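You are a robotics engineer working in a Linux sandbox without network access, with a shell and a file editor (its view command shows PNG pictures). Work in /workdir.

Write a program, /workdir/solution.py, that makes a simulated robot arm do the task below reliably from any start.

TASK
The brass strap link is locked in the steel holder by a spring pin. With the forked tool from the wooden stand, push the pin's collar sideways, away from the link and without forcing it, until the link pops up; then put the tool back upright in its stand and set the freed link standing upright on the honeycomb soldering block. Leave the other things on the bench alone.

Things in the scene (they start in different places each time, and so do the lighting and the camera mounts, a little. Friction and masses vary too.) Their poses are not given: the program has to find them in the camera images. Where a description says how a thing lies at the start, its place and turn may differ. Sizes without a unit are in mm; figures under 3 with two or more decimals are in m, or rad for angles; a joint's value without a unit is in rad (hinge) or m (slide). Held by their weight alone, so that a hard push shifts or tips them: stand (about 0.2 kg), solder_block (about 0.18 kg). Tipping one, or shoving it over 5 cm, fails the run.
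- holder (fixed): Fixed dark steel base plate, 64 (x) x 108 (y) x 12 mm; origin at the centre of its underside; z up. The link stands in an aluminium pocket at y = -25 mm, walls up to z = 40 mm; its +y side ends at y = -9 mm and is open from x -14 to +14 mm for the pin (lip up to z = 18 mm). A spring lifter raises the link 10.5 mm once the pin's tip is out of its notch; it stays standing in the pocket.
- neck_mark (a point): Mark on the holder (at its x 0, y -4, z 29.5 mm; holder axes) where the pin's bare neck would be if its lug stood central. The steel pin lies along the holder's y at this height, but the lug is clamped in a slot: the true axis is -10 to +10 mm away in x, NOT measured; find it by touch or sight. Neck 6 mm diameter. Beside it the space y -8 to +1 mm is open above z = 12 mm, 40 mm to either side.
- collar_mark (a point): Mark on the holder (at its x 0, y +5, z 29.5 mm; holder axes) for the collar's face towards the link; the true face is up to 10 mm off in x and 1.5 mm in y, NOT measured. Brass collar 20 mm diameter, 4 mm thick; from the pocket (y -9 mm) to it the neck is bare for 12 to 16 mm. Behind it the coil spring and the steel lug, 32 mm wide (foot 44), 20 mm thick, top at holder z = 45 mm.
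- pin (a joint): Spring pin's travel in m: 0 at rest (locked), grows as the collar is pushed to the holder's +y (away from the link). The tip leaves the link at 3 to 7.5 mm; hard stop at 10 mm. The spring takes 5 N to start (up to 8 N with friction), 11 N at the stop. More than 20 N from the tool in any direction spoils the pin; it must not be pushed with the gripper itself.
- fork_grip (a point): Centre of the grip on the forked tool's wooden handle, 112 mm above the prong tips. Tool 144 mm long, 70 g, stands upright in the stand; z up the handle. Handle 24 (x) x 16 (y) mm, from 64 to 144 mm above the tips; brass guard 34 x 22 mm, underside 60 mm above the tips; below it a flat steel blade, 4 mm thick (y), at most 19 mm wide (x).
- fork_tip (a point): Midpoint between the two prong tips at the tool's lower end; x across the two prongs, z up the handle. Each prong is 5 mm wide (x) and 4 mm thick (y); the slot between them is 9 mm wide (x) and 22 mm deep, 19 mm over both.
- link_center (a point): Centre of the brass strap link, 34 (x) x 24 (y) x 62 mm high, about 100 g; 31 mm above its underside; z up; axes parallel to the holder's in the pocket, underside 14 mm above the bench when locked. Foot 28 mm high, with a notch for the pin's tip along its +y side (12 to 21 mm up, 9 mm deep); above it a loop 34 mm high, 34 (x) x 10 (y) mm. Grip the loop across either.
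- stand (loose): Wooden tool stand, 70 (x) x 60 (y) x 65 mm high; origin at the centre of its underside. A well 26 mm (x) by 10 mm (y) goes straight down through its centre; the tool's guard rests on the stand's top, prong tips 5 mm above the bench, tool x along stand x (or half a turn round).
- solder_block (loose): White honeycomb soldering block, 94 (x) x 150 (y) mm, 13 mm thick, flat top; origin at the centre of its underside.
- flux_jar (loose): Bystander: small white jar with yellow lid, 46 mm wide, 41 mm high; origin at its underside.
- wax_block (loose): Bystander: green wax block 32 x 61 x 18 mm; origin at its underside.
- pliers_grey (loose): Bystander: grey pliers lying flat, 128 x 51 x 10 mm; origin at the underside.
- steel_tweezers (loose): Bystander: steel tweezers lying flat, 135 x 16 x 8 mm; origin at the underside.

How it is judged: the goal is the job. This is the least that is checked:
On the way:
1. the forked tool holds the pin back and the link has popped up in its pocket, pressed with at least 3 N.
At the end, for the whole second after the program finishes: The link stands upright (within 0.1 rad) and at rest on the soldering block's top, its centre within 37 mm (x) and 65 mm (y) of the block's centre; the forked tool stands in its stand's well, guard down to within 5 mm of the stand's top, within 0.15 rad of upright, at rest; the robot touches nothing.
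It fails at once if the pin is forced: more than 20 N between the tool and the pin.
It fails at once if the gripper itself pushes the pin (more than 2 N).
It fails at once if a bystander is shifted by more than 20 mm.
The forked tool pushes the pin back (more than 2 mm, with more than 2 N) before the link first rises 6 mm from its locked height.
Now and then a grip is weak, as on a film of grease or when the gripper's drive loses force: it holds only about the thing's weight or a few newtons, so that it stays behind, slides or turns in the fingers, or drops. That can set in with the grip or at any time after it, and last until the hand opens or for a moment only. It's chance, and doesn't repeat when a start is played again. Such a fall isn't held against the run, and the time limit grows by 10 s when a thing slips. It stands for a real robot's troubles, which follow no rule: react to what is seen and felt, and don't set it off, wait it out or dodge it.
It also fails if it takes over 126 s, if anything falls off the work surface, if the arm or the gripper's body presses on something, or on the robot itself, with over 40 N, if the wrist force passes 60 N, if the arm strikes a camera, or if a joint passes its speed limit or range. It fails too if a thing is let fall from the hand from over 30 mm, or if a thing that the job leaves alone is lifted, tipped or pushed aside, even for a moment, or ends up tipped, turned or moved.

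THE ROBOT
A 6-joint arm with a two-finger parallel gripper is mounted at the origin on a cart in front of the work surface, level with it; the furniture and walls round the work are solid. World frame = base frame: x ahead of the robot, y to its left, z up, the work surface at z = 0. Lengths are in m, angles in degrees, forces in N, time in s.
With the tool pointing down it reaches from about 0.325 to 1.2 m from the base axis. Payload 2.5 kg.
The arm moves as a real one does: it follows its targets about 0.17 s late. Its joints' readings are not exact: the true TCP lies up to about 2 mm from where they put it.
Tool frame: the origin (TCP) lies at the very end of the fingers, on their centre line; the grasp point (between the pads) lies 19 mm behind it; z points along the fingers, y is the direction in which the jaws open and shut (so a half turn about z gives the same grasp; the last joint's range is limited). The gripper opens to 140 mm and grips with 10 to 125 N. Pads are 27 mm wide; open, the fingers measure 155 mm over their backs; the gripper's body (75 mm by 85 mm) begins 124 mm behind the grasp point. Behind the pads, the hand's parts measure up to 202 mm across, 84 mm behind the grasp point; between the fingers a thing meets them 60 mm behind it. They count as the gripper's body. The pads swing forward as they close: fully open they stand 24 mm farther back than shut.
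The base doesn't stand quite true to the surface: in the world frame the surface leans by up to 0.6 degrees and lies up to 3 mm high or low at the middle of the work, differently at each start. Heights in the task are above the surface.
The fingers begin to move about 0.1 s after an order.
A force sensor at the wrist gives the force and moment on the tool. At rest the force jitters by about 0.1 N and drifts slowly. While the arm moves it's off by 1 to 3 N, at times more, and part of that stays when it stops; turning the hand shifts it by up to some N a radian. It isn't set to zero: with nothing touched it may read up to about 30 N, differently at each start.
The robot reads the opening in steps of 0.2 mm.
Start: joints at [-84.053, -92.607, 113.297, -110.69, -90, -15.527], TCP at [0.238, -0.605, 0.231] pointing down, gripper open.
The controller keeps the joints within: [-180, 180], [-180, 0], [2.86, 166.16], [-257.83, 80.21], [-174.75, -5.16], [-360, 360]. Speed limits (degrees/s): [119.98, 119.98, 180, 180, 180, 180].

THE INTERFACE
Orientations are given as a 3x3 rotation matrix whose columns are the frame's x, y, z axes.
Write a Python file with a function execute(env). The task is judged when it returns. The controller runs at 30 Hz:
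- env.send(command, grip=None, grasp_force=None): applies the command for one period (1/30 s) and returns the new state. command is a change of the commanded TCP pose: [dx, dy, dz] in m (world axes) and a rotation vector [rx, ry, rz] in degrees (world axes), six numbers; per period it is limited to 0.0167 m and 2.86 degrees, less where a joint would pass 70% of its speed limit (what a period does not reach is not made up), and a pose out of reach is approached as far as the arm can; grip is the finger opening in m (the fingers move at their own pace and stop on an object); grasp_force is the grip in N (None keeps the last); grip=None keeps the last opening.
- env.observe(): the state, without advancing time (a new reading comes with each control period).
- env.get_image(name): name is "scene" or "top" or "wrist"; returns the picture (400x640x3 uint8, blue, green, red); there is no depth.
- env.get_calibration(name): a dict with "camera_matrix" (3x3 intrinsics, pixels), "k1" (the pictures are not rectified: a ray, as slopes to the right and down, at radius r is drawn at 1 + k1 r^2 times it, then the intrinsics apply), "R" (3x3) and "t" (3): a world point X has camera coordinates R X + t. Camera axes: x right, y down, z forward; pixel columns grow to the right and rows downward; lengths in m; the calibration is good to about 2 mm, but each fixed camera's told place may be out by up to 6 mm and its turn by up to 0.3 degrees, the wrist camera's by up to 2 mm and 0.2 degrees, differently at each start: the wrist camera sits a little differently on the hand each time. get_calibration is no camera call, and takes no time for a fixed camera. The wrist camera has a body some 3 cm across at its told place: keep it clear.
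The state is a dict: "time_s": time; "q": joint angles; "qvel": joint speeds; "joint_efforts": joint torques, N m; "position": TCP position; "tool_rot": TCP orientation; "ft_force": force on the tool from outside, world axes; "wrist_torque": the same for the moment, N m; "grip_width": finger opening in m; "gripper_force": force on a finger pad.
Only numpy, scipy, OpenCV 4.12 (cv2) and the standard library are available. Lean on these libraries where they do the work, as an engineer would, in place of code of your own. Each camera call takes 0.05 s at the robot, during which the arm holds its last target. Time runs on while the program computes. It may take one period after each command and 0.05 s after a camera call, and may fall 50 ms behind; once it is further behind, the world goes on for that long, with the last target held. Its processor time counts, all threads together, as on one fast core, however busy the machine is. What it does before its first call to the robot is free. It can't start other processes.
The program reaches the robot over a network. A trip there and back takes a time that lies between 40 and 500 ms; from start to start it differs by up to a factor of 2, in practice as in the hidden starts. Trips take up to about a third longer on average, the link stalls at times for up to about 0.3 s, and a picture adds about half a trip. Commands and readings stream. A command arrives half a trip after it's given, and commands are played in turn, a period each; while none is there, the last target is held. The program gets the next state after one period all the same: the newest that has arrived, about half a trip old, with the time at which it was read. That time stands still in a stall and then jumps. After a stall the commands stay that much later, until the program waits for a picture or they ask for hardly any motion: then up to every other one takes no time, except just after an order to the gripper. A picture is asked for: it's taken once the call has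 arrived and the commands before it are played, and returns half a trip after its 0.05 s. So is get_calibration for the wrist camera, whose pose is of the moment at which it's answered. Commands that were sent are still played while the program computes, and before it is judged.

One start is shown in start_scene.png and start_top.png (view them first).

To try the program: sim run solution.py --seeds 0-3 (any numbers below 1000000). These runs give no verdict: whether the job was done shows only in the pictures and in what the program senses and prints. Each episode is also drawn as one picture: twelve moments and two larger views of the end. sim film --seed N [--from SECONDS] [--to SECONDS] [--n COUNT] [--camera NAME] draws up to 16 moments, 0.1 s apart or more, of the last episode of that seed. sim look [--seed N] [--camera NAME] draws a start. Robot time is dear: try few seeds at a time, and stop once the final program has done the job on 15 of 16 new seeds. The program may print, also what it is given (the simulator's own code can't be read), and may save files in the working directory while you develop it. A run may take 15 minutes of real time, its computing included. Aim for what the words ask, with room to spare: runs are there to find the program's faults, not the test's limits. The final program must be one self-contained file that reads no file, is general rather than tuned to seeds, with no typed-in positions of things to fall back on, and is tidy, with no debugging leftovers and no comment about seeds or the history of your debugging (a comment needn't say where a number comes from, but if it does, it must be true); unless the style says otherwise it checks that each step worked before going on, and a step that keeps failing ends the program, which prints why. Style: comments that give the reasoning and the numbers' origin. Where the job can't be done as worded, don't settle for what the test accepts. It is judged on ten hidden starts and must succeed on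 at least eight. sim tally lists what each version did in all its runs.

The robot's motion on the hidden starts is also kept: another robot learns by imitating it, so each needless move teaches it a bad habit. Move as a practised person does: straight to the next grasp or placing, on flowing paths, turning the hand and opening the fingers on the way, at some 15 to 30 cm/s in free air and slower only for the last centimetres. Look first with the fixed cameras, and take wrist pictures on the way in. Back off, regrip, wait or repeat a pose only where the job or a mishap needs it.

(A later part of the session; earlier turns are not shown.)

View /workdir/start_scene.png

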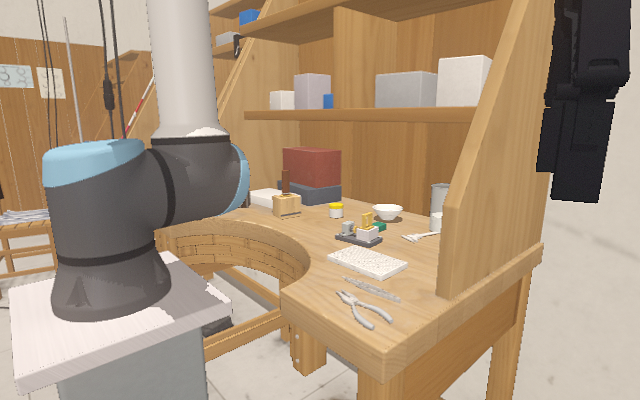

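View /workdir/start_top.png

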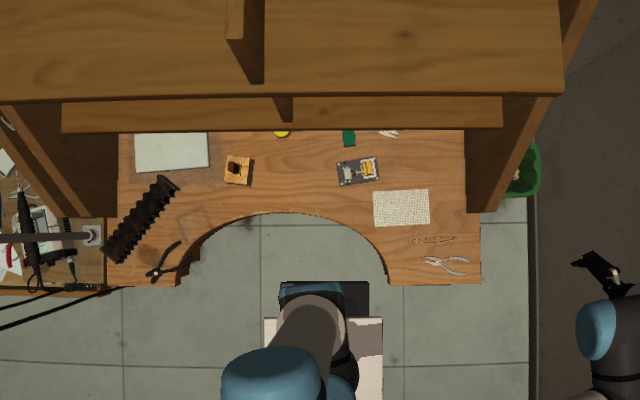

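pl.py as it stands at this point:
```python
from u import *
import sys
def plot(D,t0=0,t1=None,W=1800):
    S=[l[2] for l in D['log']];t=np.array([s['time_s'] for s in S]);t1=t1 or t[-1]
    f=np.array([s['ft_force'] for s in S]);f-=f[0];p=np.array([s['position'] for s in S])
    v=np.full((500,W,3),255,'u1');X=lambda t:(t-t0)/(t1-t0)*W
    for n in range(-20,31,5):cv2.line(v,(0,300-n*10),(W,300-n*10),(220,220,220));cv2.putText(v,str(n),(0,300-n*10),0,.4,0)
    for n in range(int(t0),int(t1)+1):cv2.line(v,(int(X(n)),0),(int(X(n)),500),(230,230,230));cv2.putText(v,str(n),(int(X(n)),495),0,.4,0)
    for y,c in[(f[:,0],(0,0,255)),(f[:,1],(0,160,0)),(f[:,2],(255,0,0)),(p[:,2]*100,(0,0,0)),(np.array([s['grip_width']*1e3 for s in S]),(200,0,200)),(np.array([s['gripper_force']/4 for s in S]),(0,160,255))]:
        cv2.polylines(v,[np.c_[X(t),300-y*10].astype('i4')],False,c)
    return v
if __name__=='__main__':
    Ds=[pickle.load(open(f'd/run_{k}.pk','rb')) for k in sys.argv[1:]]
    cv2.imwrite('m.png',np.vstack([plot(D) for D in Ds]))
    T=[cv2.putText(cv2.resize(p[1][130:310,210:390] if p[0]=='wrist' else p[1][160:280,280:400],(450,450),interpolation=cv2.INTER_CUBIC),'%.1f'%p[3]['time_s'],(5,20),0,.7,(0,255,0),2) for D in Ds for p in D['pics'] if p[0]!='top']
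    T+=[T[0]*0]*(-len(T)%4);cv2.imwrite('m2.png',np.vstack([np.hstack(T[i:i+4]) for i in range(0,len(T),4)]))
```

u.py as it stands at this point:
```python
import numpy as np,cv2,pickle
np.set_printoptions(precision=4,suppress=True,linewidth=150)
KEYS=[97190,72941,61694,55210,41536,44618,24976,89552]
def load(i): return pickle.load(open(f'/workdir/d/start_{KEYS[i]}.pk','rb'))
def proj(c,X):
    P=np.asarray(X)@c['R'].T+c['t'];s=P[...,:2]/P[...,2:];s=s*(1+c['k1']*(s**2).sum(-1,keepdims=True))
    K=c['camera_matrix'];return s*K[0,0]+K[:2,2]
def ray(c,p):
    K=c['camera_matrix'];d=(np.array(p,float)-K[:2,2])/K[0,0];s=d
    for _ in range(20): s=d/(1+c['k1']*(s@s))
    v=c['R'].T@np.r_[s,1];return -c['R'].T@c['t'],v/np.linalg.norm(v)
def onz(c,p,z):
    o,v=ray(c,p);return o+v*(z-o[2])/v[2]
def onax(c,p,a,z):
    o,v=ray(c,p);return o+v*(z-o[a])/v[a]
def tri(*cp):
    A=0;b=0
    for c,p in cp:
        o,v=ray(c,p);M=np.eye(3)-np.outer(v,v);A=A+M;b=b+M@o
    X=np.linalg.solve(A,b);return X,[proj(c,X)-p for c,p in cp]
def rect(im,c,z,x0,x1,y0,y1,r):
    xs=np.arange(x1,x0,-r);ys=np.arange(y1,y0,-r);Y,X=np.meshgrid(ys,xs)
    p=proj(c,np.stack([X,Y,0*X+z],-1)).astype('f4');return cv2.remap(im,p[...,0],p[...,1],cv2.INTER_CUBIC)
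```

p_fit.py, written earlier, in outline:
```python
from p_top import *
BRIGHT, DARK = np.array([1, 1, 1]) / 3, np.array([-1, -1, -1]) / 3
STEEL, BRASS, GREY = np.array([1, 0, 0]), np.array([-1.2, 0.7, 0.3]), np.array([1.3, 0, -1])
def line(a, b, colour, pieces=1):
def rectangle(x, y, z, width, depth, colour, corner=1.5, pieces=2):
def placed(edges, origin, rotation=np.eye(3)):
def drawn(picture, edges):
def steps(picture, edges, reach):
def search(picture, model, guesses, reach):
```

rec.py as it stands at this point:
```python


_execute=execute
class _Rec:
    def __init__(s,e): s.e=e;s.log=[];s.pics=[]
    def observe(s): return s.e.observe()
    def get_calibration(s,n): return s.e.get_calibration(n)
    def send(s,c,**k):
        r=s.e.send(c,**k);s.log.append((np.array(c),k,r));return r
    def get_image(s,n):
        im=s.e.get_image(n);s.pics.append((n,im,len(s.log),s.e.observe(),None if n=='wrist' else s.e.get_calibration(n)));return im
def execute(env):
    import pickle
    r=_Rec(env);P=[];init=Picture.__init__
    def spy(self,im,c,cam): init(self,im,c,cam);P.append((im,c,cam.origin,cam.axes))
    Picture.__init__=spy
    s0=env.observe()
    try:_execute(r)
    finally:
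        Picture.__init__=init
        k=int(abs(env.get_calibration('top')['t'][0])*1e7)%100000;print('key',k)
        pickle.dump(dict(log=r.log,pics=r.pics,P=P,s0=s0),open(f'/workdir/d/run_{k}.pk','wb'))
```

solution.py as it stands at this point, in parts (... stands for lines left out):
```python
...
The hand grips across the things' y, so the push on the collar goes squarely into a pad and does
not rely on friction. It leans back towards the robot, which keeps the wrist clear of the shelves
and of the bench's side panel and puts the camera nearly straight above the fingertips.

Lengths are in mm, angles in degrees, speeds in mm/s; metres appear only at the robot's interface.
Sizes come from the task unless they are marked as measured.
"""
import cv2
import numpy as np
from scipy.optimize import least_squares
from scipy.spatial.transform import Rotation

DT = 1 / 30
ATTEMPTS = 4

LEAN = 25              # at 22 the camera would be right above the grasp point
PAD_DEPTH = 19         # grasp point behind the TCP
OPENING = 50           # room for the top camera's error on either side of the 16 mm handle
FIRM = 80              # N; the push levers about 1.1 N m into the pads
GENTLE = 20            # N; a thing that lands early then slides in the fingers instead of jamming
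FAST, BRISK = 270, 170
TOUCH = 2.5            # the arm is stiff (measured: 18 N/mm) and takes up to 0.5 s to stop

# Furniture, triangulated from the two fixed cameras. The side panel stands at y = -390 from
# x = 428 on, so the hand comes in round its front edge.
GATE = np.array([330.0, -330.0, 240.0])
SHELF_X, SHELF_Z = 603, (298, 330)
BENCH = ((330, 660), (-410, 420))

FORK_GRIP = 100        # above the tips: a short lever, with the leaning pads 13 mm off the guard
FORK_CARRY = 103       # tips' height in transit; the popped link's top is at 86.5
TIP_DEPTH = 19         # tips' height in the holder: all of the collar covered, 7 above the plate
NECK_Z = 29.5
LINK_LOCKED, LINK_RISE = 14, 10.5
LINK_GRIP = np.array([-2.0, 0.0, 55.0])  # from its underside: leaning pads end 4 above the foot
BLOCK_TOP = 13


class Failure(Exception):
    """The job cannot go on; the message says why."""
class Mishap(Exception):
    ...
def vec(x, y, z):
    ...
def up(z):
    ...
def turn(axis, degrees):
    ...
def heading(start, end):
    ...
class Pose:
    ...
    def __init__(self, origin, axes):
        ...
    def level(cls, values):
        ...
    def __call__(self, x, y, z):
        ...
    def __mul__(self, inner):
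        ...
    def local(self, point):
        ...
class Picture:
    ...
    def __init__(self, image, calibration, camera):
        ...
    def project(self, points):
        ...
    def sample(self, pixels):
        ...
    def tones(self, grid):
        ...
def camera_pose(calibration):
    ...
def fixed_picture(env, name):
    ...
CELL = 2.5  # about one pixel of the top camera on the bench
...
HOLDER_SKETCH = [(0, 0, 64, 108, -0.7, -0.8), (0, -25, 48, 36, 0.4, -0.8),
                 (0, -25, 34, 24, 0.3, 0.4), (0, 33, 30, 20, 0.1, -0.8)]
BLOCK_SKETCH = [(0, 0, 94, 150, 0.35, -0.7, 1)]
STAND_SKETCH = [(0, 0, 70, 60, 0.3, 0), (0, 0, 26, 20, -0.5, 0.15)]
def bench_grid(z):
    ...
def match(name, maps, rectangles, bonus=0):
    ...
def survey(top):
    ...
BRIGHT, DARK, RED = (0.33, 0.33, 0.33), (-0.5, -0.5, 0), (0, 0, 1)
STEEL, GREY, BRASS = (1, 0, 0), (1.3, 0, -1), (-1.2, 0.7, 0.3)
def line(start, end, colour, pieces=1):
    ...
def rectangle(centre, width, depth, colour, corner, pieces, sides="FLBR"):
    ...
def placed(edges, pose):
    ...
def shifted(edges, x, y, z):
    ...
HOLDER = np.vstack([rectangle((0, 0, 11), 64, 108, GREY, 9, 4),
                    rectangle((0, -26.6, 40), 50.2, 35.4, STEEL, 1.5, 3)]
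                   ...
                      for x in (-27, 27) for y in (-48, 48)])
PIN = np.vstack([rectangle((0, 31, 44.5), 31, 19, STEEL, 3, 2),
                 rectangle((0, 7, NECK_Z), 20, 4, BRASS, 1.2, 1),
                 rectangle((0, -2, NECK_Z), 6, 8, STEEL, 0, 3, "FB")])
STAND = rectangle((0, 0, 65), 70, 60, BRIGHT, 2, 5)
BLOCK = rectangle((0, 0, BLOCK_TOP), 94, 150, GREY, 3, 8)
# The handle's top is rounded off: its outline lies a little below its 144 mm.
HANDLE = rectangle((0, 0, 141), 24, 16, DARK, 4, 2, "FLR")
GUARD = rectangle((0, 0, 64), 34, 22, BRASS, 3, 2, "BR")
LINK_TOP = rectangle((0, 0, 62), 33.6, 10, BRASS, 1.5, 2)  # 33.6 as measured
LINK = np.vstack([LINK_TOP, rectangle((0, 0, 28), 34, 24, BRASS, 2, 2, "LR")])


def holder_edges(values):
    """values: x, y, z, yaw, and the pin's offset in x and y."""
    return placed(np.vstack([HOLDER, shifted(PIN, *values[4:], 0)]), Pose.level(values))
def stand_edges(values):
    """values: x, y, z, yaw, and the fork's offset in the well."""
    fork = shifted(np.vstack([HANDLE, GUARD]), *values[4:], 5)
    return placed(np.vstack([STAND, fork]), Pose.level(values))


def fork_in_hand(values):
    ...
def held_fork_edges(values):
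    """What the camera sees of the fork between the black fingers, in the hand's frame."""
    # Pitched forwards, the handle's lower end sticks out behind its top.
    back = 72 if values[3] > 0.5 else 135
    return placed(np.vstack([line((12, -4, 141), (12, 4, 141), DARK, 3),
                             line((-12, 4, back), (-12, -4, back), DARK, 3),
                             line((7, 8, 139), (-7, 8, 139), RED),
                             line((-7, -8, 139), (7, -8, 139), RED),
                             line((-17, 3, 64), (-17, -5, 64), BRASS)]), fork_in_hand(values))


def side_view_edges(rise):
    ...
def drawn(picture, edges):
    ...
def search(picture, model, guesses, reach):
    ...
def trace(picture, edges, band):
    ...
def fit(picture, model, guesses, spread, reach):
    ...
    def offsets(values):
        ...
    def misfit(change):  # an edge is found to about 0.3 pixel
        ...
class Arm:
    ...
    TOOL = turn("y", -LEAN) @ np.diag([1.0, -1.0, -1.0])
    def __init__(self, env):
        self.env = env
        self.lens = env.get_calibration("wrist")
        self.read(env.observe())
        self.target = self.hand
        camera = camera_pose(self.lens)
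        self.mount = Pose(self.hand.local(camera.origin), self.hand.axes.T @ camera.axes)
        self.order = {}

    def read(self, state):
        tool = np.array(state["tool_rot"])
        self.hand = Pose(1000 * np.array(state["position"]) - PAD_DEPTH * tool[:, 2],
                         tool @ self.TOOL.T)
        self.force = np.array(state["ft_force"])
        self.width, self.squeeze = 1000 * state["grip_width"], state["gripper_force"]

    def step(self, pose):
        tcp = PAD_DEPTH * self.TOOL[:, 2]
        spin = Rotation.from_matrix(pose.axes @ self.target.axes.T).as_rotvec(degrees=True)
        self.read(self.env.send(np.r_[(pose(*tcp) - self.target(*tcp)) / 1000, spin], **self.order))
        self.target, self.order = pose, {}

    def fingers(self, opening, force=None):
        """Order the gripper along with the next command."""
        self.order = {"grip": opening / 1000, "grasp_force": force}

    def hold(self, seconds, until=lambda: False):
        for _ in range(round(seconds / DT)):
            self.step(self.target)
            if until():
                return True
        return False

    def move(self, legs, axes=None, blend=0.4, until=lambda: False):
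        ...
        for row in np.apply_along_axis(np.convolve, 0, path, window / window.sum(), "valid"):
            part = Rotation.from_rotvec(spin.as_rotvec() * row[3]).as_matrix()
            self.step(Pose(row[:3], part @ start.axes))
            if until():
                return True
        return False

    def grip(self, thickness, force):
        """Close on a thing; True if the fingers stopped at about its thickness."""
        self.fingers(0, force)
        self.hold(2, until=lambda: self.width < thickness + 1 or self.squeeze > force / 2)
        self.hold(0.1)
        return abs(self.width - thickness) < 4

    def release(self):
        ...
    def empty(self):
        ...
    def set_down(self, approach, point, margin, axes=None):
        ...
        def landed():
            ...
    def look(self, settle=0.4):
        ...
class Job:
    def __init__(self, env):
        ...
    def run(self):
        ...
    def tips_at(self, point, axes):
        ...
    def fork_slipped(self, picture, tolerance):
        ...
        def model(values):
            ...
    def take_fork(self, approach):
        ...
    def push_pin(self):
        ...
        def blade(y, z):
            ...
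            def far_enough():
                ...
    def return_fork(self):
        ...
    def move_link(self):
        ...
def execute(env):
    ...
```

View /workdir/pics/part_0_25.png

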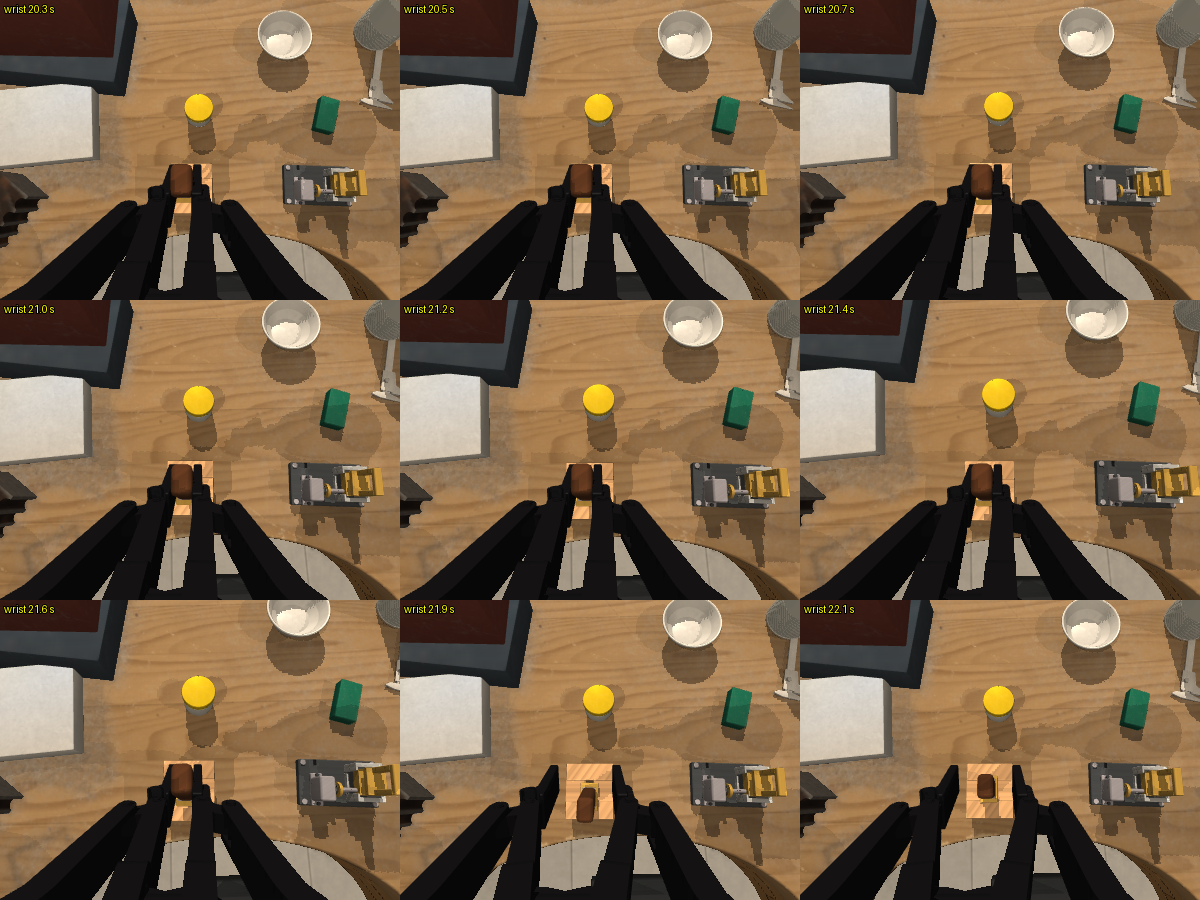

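```bash
cd /workdir; cp solution.py v1.py; (cat v1.py; cat <<'E'

def execute(env):
    j=Job(env);a=j.arm;a.fingers(50);st=Pose.level(j.stand)
    a.move([(GATE,FAST),(st(-42,0,196),FAST)],st.axes,blend=.8)
    v,_=fit(a.look(),stand_edges,[np.r_[j.stand+(0,0,0,y),0,0] for y in range(-20,21,4)],(30,30,4,10,1.5,1.5),22);st=Pose.level(v)
    for g in(20,30):
        a.move([(st(*v[4:],105),BRISK)],st.axes);a.hold(.4);f0=a.force;a.grip(16,g);L=[]
        def u():L.append(round(a.force[2]-f0[2]));return L[-1]>42
        a.move([(st(*v[4:],100),1.5)],until=u);print(g,a.squeeze,L[::6]);a.release();a.hold(.3)
E
) > dev.py; sim run dev.py --seeds 2 | grep -v drawn; python3 pl.py 57035
```

View /workdir/m.png

```text
seed 2: ran (17.37 s, 0.15 s of it while the program computed)
  peaks (forces smoothed over 0.04 s; joint_speed as a share of its limit): {'wrist_N': 52.68, 'joint_speed': 0.22}
  printed:
    20 24.166558384895325 [2, 2, 2, 2, 4, 7, 11, 14, 17, 21, 27, 30, 35, 37, 42]
    30 21.492620408535004 [1, 0, 0, 0, 2, 2, 2, 2, 2, 2, 2, 2, 2, 2, 2, 2, 2, 2, 2]
1 run
```

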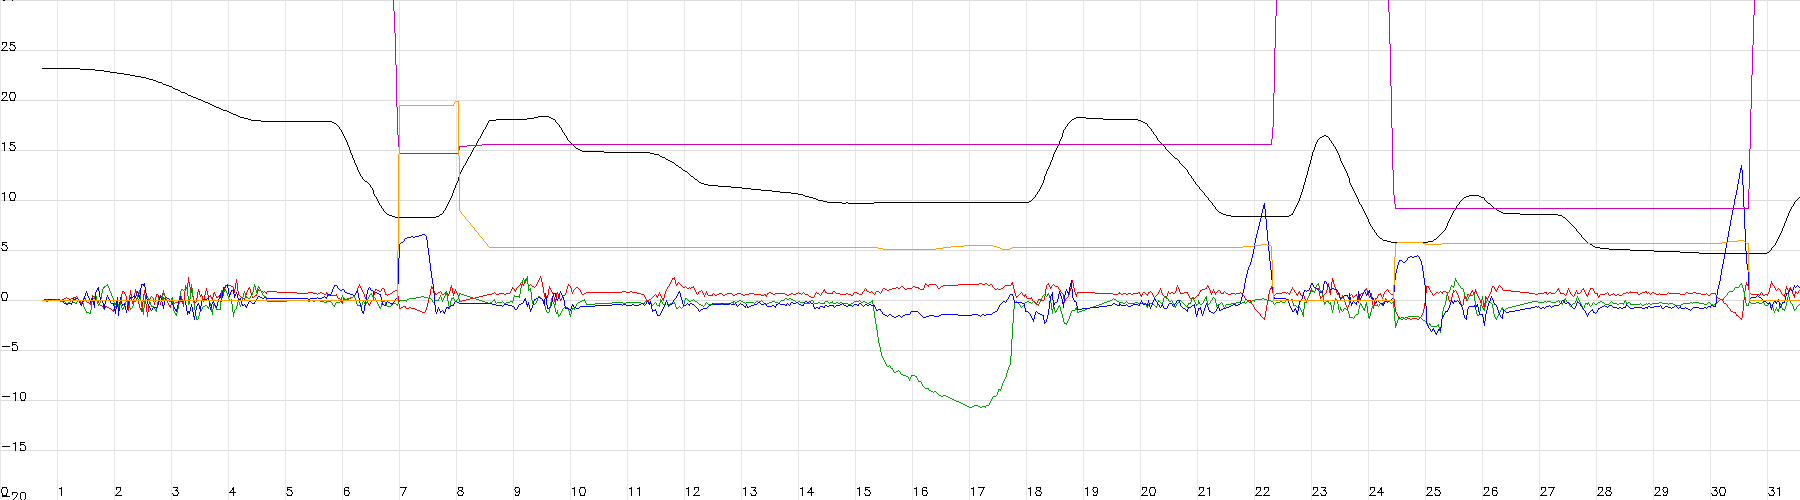

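```bash
cd /workdir; python3 - <<'E'
s=open('v1.py').read()
def rep(a,b):
    global s
    assert a in s,a
    s=s.replace(a,b)
rep(s[s.index('FIRM = 80'):s.index('# Furniture')],'''SQUEEZE = 60           # N; the push levers about 1.1 N m into the pads
FAST, BRISK = 270, 170
TOUCH = 2.5            # the arm is stiff (measured: 18 N/mm) and takes about 0.5 s to stop

''')
rep('''        self.lens = env.get_calibration("wrist")
''','''        self.lens = env.get_calibration("wrist")
        self.forces = deque(maxlen=20)
        self.faltered = False  # the grip has been weak since this was last cleared
''')
rep('import cv2\n','from collections import deque\n\nimport cv2\n')
rep('''state["gripper_force"]
''','''state["gripper_force"]
        self.forces.append(self.force)
        self.faltered |= self.weak()

    def weak(self):
        return self.squeeze < 0.75 * SQUEEZE

    def empty(self):
        return self.width < 4

    def tare(self):
        """The force sensor's present zero; the median ignores the jolts of moving."""
        return np.median(self.forces, axis=0)
''')
rep('''    def fingers(self, opening, force=None):''','''    def fingers(self, opening):''')
rep('"grasp_force": force}','"grasp_force": SQUEEZE}')
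rep('''    def hold(self, seconds, until=lambda: False):
''','''    def hold(self, seconds, until=lambda: False):
        """Keep the target for at most this long; True if until() came about."""
''')
s=s[:s.index('    def grip(self')]+'''    def grip(self, thickness, name):
        """Close on a thing that stands by itself, afresh if the pads do not reach their force."""
        for _ in range(ATTEMPTS):
            self.fingers(0)
            self.hold(1.5, until=lambda: self.empty() or not self.weak())
            if abs(self.width - thickness) > 5:
                raise Failure(f"the fingers did not close on the {name}")
            if not self.weak():
                self.faltered = False
                return
            print(f"The grip on the {name} is weak: gripping again")
            self.loosen(thickness)
        raise Failure(f"the grip on the {name} stays weak")

    def loosen(self, thickness):
        """Let go, but so narrowly that the thing cannot topple between the fingers."""
        self.fingers(thickness + 10)
        self.hold(1.5, until=lambda: self.width > thickness + 8)

    def release(self):
        """The fingers start 0.1 s after the order and the arm lags by more, so this is enough."""
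        self.fingers(OPENING)
        self.hold(0.2)

    def recoil(self, lift=0):
        """After a touch the target has run on below the arm: take that lead back at once."""
        self.move([(np.r_[self.target.origin[:2], self.hand.origin[2] + lift], FAST)], blend=2 * DT)

    def lower(self, legs, axes=None):
        """Lower a held thing along legs; the hand's height when it landed, or None if it did not.

        A grip that gives way ends the descent too, as the thing may then hang lower or askew."""
        self.faltered = weak_before = self.weak()
        heights = deque([self.hand.origin[2]], maxlen=12)
        lifts = [force[2] for force in self.forces]

        def gave_way():
            return self.faltered and not weak_before

        def ended():
            heights.append(self.hand.origin[2])
            lifts.append(self.force[2])
            creeping = len(lifts) > 40 and np.ptp(heights) < 3  # only then is the force quiet
            return gave_way() or lifts[-1] - np.median(lifts[-60:]) > (2 if creeping else 7)

        if not (self.move(legs, axes, until=ended) or self.hold(0.5, until=ended)):
            return None
        if gave_way():
            self.recoil()
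            raise Mishap("the grip gave way")
        self.recoil()
        return heights[-1]

    def look(self, settle=0.4):
        """A wrist picture. A thing in the hand needs no settling: it moves with the camera."""
        self.hold(settle, until=lambda: np.linalg.norm(self.hand.origin - self.target.origin) < 0.5)
        return Picture(self.env.get_image("wrist"), self.lens, self.target * self.mount)


# -------------------------------------------------------------------------------------- job

class Job:
    def __init__(self, env):
        self.env = env
        self.arm = Arm(env)
        # x, y, z and yaw of each; the wrist camera refines them as the hand gets there.
        self.holder, self.block, self.stand = survey(fixed_picture(env, "top"))
        self.fork = np.zeros(4)  # as in fork_in_hand
        self.fork_slipped = False
        self.link_free = False

    def run(self):
        self.arm.fingers(OPENING)
        way = [(GATE, FAST)]
        for _ in range(ATTEMPTS):
            try:
                self.take_fork(way)
                self.free_link()
            except Mishap as mishap:
                print(f"Back to the stand for a fresh grip: {mishap}")
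            self.return_fork()
            if self.link_free:
                self.move_link()
                return
            way = []
        raise Failure(f"the link is still locked after {ATTEMPTS} attempts")

    # The fork

    def view_stand(self, way):
        """Come to 100 mm short of the handle and find the point at which to grip it."""
        stand = Pose.level(self.stand)
        self.arm.move(way + [(stand(-42, 0, 196), FAST)], stand.axes, blend=0.8)
        picture = self.arm.look()
        guesses = [np.r_[self.stand + (0, 0, 0, yaw), 0, 0] for yaw in range(-20, 21, 4)]
        values, share = fit(picture, stand_edges, guesses, (30, 30, 4, 10, 1.5, 1.5), 22)
        if share < 0.4:
            raise Failure("the wrist camera does not show the stand")
        self.stand = values[:4]
        stand = Pose.level(values)
        offset, share = fit(picture, lambda v: placed(shifted(FORK, *v, 5), stand),
                            [(0, 0)], (3, 3), 5)
        if share < 0.45:
            raise Failure("the fork is not standing in its stand")
        return stand(*offset, 5 + FORK_GRIP)

    def take_fork(self, way):
        grasp = self.view_stand(way)
        self.arm.move([(grasp, BRISK)], Pose.level(self.stand).axes)
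        self.arm.grip(16, "fork")
        self.fork, self.fork_slipped = np.zeros(4), False
        self.arm.move([(grasp + up(FORK_CARRY - 5), BRISK)])
        # Look before going sideways: a fork that has slid would drag the stand over.
        self.measure_fork(self.arm.look(settle=0), tolerance=1.5)
        self.require_good_grip()

    def measure_fork(self, picture, tolerance=0.6):
        """Update where the fork sits in the hand, and note if it has moved there."""
        def model(values):
            return placed(held_fork_edges(values), self.arm.target)

        # The camera looks along the handle, so its slide shows only to about 3 mm, while a turn
        # of one degree already moves its top by 0.7 mm.
        values, share = fit(picture, model, [self.fork], (2, 2, 10, 0.01), 5)
        change = np.abs(values - self.fork)
        if share > 0.6 and change[0] < tolerance and change[2] < 5:
            self.fork[:2] = values[:2]
            return
        self.fork_slipped = True
        guesses = [(*self.fork[:2], slide, pitch)
                   for slide in range(-10, 61, 5) for pitch in range(-20, 21)]
        self.fork, _ = fit(picture, model, guesses, (0.5, 0.5, 10, 3), 1)

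    def require_good_grip(self):
        if self.fork_slipped or self.arm.faltered:
            self.fork_slipped = True
            raise Mishap("the fork slipped" if not self.arm.weak() else "the grip went weak")

    def tips_at(self, point, axes):
        """The hand's pose that holds the fork square to axes with its tips at point."""
        fork = fork_in_hand(self.fork)
        axes = axes @ fork.axes.T
        return Pose(point - axes @ fork.origin, axes)

    def carry_fork(self, x):
        """Up to carrying height and over to the stand's x, then look at the fork."""
        stand = Pose.level(self.stand)
        goal, here = self.tips_at(stand(x, 0, FORK_CARRY), stand.axes), self.arm.target.origin
        if (goal * self.arm.mount).origin[0] > SHELF_X - 20:
            raise Failure("the fork has turned so far that righting it would strike the shelf")
        if np.linalg.norm((goal.origin - here)[:2]) > 10:
            self.arm.move([(np.r_[here[:2], goal.origin[2] + 5], BRISK), (goal.origin, FAST)],
                          goal.axes, until=self.arm.empty)
        picture = self.arm.look(settle=0.4 if x else 0)
        self.measure_fork(picture)
        self.fork_slipped |= self.arm.faltered
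        return picture

    def return_fork(self):
        arm = self.arm
        for _ in range(ATTEMPTS):
            if not arm.empty():
                self.carry_fork(0)
            if arm.empty() or self.seat_fork():
                break
        else:
            raise Failure("the fork does not go back into its well")
        # Feeling the guard land at the expected height is proof enough, unless it has slipped.
        unsure = arm.empty() or self.fork_slipped
        arm.release()
        if unsure and self.link_free:
            self.view_stand([])

    def seat_fork(self):
        """Lower the fork into the well; True once the guard is down on the stand."""
        arm, stand = self.arm, Pose.level(self.stand)
        seat = self.tips_at(stand(0, 0, 5), stand.axes)
        # Heights above the seat; the tips pass the rim at 60. After a slip they may miss the
        # well and their height is less sure, so both places are felt for.
        if self.fork_slipped:
            stages = [(67, 50), (55, TOUCH), (7, 50), (-9, TOUCH)]
        else:
            stages = [(52, 70), (20, 90), (2, 45), (-5, TOUCH)]
        try:
            height = arm.lower([(seat.origin + up(z), speed) for z, speed in stages], seat.axes)
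        except Mishap as mishap:
            print(f"Looking at the fork again: {mishap}")
            return False
        if height is None:  # a weak grip just slides along the seated handle
            return arm.weak()
        if height < seat.origin[2] + 20:
            return True
        print("The fork missed the well: looking at the stand again")
        self.fork_slipped = True
        values, share = fit(self.carry_fork(-VIEW_BACK), lambda v: placed(STAND, Pose.level(v)),
                            [self.stand], (10, 10, 1, 5), 15)
        if share < 0.4:
            raise Failure("the wrist camera no longer shows the stand")
        self.stand = values
        return False

    # The pin

    def view_holder(self):
        """Carry the fork to just before the holder; the pose of the blade flat on the collar."""
        arm, holder = self.arm, Pose.level(self.holder)
        view = holder(-VIEW_BACK, 0, 65 + FORK_GRIP)
        sink = view + 40 * heading(view, arm.target.origin) + up(FORK_CARRY - 65)
        arm.move([(sink, FAST), (view, BRISK)], holder.axes, blend=0.5, until=arm.weak)
        picture = arm.look()
        self.measure_fork(picture)
        self.require_good_grip()
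        guesses = [np.r_[self.holder + (0, 0, 0, yaw), x, 0]
                   for yaw in (-3, 0, 3) for x in range(-9, 10, 3)]
        values, share = fit(picture, holder_edges, guesses, (30, 30, 4, 10, 10, 2), 22)
        if share < 0.5:
            raise Failure("the wrist camera does not show the holder")
        self.holder = values[:4]
        # The collar's face is nominally at y = 5 and the blade is 4 thick.
        return Pose.level(values) * Pose((values[4], values[5] + 3, 0), np.eye(3))

    def free_link(self):
        arm = self.arm
        blade = self.view_holder()
        # From here on: the hand's pose for the blade touching the collar, at tip height 0.
        collar = self.straddle_neck(self.tips_at(blade.origin, blade.axes))
        self.link_free = self.push_collar(collar)
        arm.move([(collar(0, -3, TIP_DEPTH), 35)], blend=0.2)
        if arm.weak() and not arm.empty():
            print("The grip went weak: standing the fork on the holder's plate to grip it again")
            arm.lower([(collar(0, -3, 11), TOUCH)])
            arm.loosen(16)
            arm.grip(16, "fork")
            self.fork_slipped = True
        if not self.link_free:
            raise Mishap("the link did not pop up")

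    def straddle_neck(self, collar):
        """Sink the prongs round the neck, 4 mm off the collar: about midway in the bare stretch."""
        arm = self.arm
        way = [(collar(0, -4, 52), BRISK)]
        for _ in range(ATTEMPTS):
            arm.move(way + [(collar(0, -4, 35), 60)], collar.axes)
            zero = arm.tare()
            # Slowly while a prong could land on the neck, which is until they pass its axis.
            if not arm.move([(collar(0, -4, NECK_Z - 1), 5), (collar(0, -4, TIP_DEPTH), 20)],
                            until=lambda: arm.force[2] - zero[2] > 4):
                return collar
            # The round neck deflects a prong the way that the fork has to go.
            side = np.sign((arm.force - zero) @ collar.axes[:, 0])
            print("A prong met the neck: shifting over")
            arm.recoil(lift=4)
            collar, way = Pose(collar(1.5 * side, 0, 0), collar.axes), []
        raise Mishap("the prongs do not go round the neck")

    def push_collar(self, collar):
        """Push the pin back and hold it there; True if the link has popped up.

        Readings come too late to stop on force alone, so the stroke is measured from where the
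        collar was first felt. Arm and grip give way by about 2.8 mm at the spring's 10 N
        (measured), so 11.3 mm moves the pin 8.5: past the release, short of the stop."""
        arm, zero = self.arm, self.arm.tare()
        touches = []

        def pushed(stroke):
            push = (zero - arm.force) @ collar.axes[:, 1]
            y = collar.local(arm.hand.origin)[1]
            if push > 3 and y > -3:
                touches.append(y - 0.5)  # the grip's give at 3 N
            reached = bool(touches) and collar.local(arm.target.origin)[1] > touches[0] + stroke
            return reached or push > 14

        for stroke, speed in ((11.3, 8), (12.8, 2)):
            arm.move([(collar(0, stroke + 1, TIP_DEPTH), speed)], until=lambda: pushed(stroke))
            arm.hold(0.2)  # the arm's lag
            if self.link_rise() > LINK_RISE / 2:
                return True
        return False

    def link_rise(self):
        """How far the link stands above its locked height; the scene camera sees it side on."""
        holder = Pose.level(self.holder)
        return search(fixed_picture(self.env, "scene"),
                      lambda rise: placed(side_view_edges(rise), holder), range(-2, 14), 7)[0]

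    # The link

    def move_link(self):
        arm, holder = self.arm, Pose.level(self.holder)
        # The pin has left the link against the pocket's far wall, 1 mm off centre. The pads
        # centred the fork, so the y at which it was seen is the camera's own error.
        pocket = holder(0, -26 - self.fork[1], LINK_LOCKED + LINK_RISE)
        grasp = pocket + holder.axes @ LINK_GRIP
        clear = np.r_[arm.target.origin[:2], self.stand[2] + 190]  # fingertips above the handle
        way = [(clear, FAST), (clear + 60 * heading(clear, grasp), FAST), (grasp + up(50), FAST)]
        for _ in range(ATTEMPTS):
            arm.move(way + [(grasp, 120)], holder.axes)
            arm.grip(10, "link")
            lift = grasp + up(50)  # clears the lug even if the link slides to the fingertips
            hover = Pose.level(self.block)(0, 0, BLOCK_TOP + 30 + LINK_GRIP[2])
            arm.move([(grasp + up(15), 70), (lift, BRISK), (lift + 90 * heading(lift, hover), FAST),
                      (hover, FAST)], until=arm.empty)
            self.set_link_down()
            lost = arm.empty()
            arm.release()
            if lost and self.find_link(pocket, 5) is not None:
                print("The link stayed in its pocket: gripping again")
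                way = []
                continue
            block = Pose.level(self.block)
            link = self.find_link(block(0, 0, BLOCK_TOP), 50)
            if link is None or np.any(np.abs(block.local(link)[:2]) > (30, 55)):
                raise Failure("the link is not standing on the soldering block")
            return
        raise Failure("the link does not come out of its pocket")

    def set_link_down(self):
        """From above the block: measure its height and how the link hangs, then land by touch."""
        arm = self.arm
        for _ in range(ATTEMPTS):
            picture = None if arm.empty() else arm.look()
            if arm.empty():
                return
            guesses = [self.block + (0, 0, 0, yaw) for yaw in range(-6, 7, 2)]
            self.block, share = fit(picture, lambda v: placed(BLOCK, Pose.level(v)),
                                    guesses, (30, 30, 4, 10), 22)
            if share < 0.3:
                raise Failure("the wrist camera does not show the soldering block")
            held, _ = fit(picture, lambda v: placed(shifted(LINK_TOP, *v - LINK_GRIP), arm.target),
                          [up(-slide) for slide in range(0, 25, 4)], (3, 3, 10), 12)
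            slid = arm.faltered or held[2] < -4
            rest = np.r_[arm.target.origin[:2], self.block[2] + BLOCK_TOP + LINK_GRIP[2]]
            early = 5 - min(held[2], 0) if slid else 2
            try:
                if arm.lower([(rest + up(early), 45), (rest - up(8), TOUCH)]) is not None:
                    return
            except Mishap as mishap:
                print(f"Looking at the link again: {mishap}")
        raise Failure("the link was not felt to land on the soldering block")

    def find_link(self, near, reach):
        """Back off from a spot and look: where the link stands upright there, or None."""
        holder = Pose.level(self.holder)
        self.arm.move([(near + holder.axes @ vec(-28, 0, 118), BRISK)])
        guesses = [np.r_[near, self.holder[3] + yaw] for yaw in (-12, -6, 0, 6, 12)]
        values, share = fit(self.arm.look(), lambda v: placed(LINK, Pose.level(v)),
                            guesses, (30, 30, 1, 5), reach)
        return values[:3] if share > 0.55 else None


def execute(env):
    try:
        Job(env).run()
    except Failure as failure:
        print(f"Stopped: {failure}")
    else:
        print("Done: the fork is back in its stand and the link stands on the soldering block")
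'''
rep('''HANDLE = rectangle((0, 0, 141), 24, 16, DARK, 4, 2, "FLR")
GUARD = rectangle((0, 0, 64), 34, 22, BRASS, 3, 2, "BR")
''','''FORK = np.vstack([rectangle((0, 0, 141), 24, 16, DARK, 4, 2, "FLR"),
                  rectangle((0, 0, 64), 34, 22, BRASS, 3, 2, "BR")])
''')
rep('''    fork = shifted(np.vstack([HANDLE, GUARD]), *values[4:], 5)
    return placed(np.vstack([STAND, fork]), Pose.level(values))''','''    return placed(np.vstack([STAND, shifted(FORK, *values[4:], 5)]), Pose.level(values))''')
rep('SHELF_X, SHELF_Z = 603, (298, 330)','SHELF_X = 603')
rep('NECK_Z = 29.5\n','VIEW_BACK = 82         # this far before a thing, the held fork does not hide it\nNECK_Z = 29.5\n')
rep('line((12, -4, 141), (12, 4, 141), DARK, 3)','line((12, -4, 139), (12, 4, 139), DARK, 3)')
open('solution.py','w').write(s)
r=open('rec.py').read()
r+='''
_fit=fit
def fit(*a):
    import sys
    v,q=_fit(*a);np.set_printoptions(suppress=True);print(' ',sys._getframe(1).f_code.co_name,v.round(1),round(q,2));return v,q
_lr=Job.link_rise
def lr(s):
    r=_lr(s);print('  rise',r);return r
Job.link_rise=lr
_lo=Arm.lower
def lo(s,legs,axes=None):
    r=_lo(s,legs,axes);print('  landed after creep of',None if r is None else round(legs[-2:][0][0][2]-r,1));return r
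Arm.lower=lo
'''
open('rec.py','w').write(r)
E
cat > t_pop.py <<'E'
from u import *
from p_fit import show
from solution import *
O=[]
def t(P,h,tag):
    H=Pose.level(h);m=lambda r:placed(side_view_edges(r),H)
    r,seen,_=search(P,m,range(-4,17),9);d=(seen-drawn(P,m(r))[0])[0];P.K=P.K.copy();P.K[:2,2]+=d;print(tag,r,d);O.append(show(P,m(r),28,360))
for i in range(8):
    D=load(i);h=survey(Picture(*D['top'],camera_pose(D['top'][1])))[0];t(Picture(*D['scene'],camera_pose(D['scene'][1])),h,'locked')
for k in (52967,15106,57035,64016,45431,85886):
    D=pickle.load(open(f'd/run_{k}.pk','rb'));P=[Picture(a,b,Pose(c,d)) for a,b,c,d in D['P']];t(P[4],survey(P[0])[0],'popped')
O.append(O[0]*0);cv2.imwrite('m.png',np.vstack([np.hstack(O[i:i+5]) for i in(0,5,10)]))
E
python3 t_pop.py
```

View /workdir/m.png

```text
locked 3 [ 0. -2.]
locked 5 [4. 1.]
locked -4 [-3.  1.]
locked 2 [-3.  2.]
locked 5 [ 0. -1.]
locked 5 [0. 1.]
locked 0 [-2. -3.]
locked 6 [-1.  1.]
popped 10 [-2. -3.]
popped 12 [ 1. -4.]
popped 12 [-1.  1.]
popped 11 [-2. -3.]
popped 14 [1. 2.]
popped 11 [1. 1.]
```

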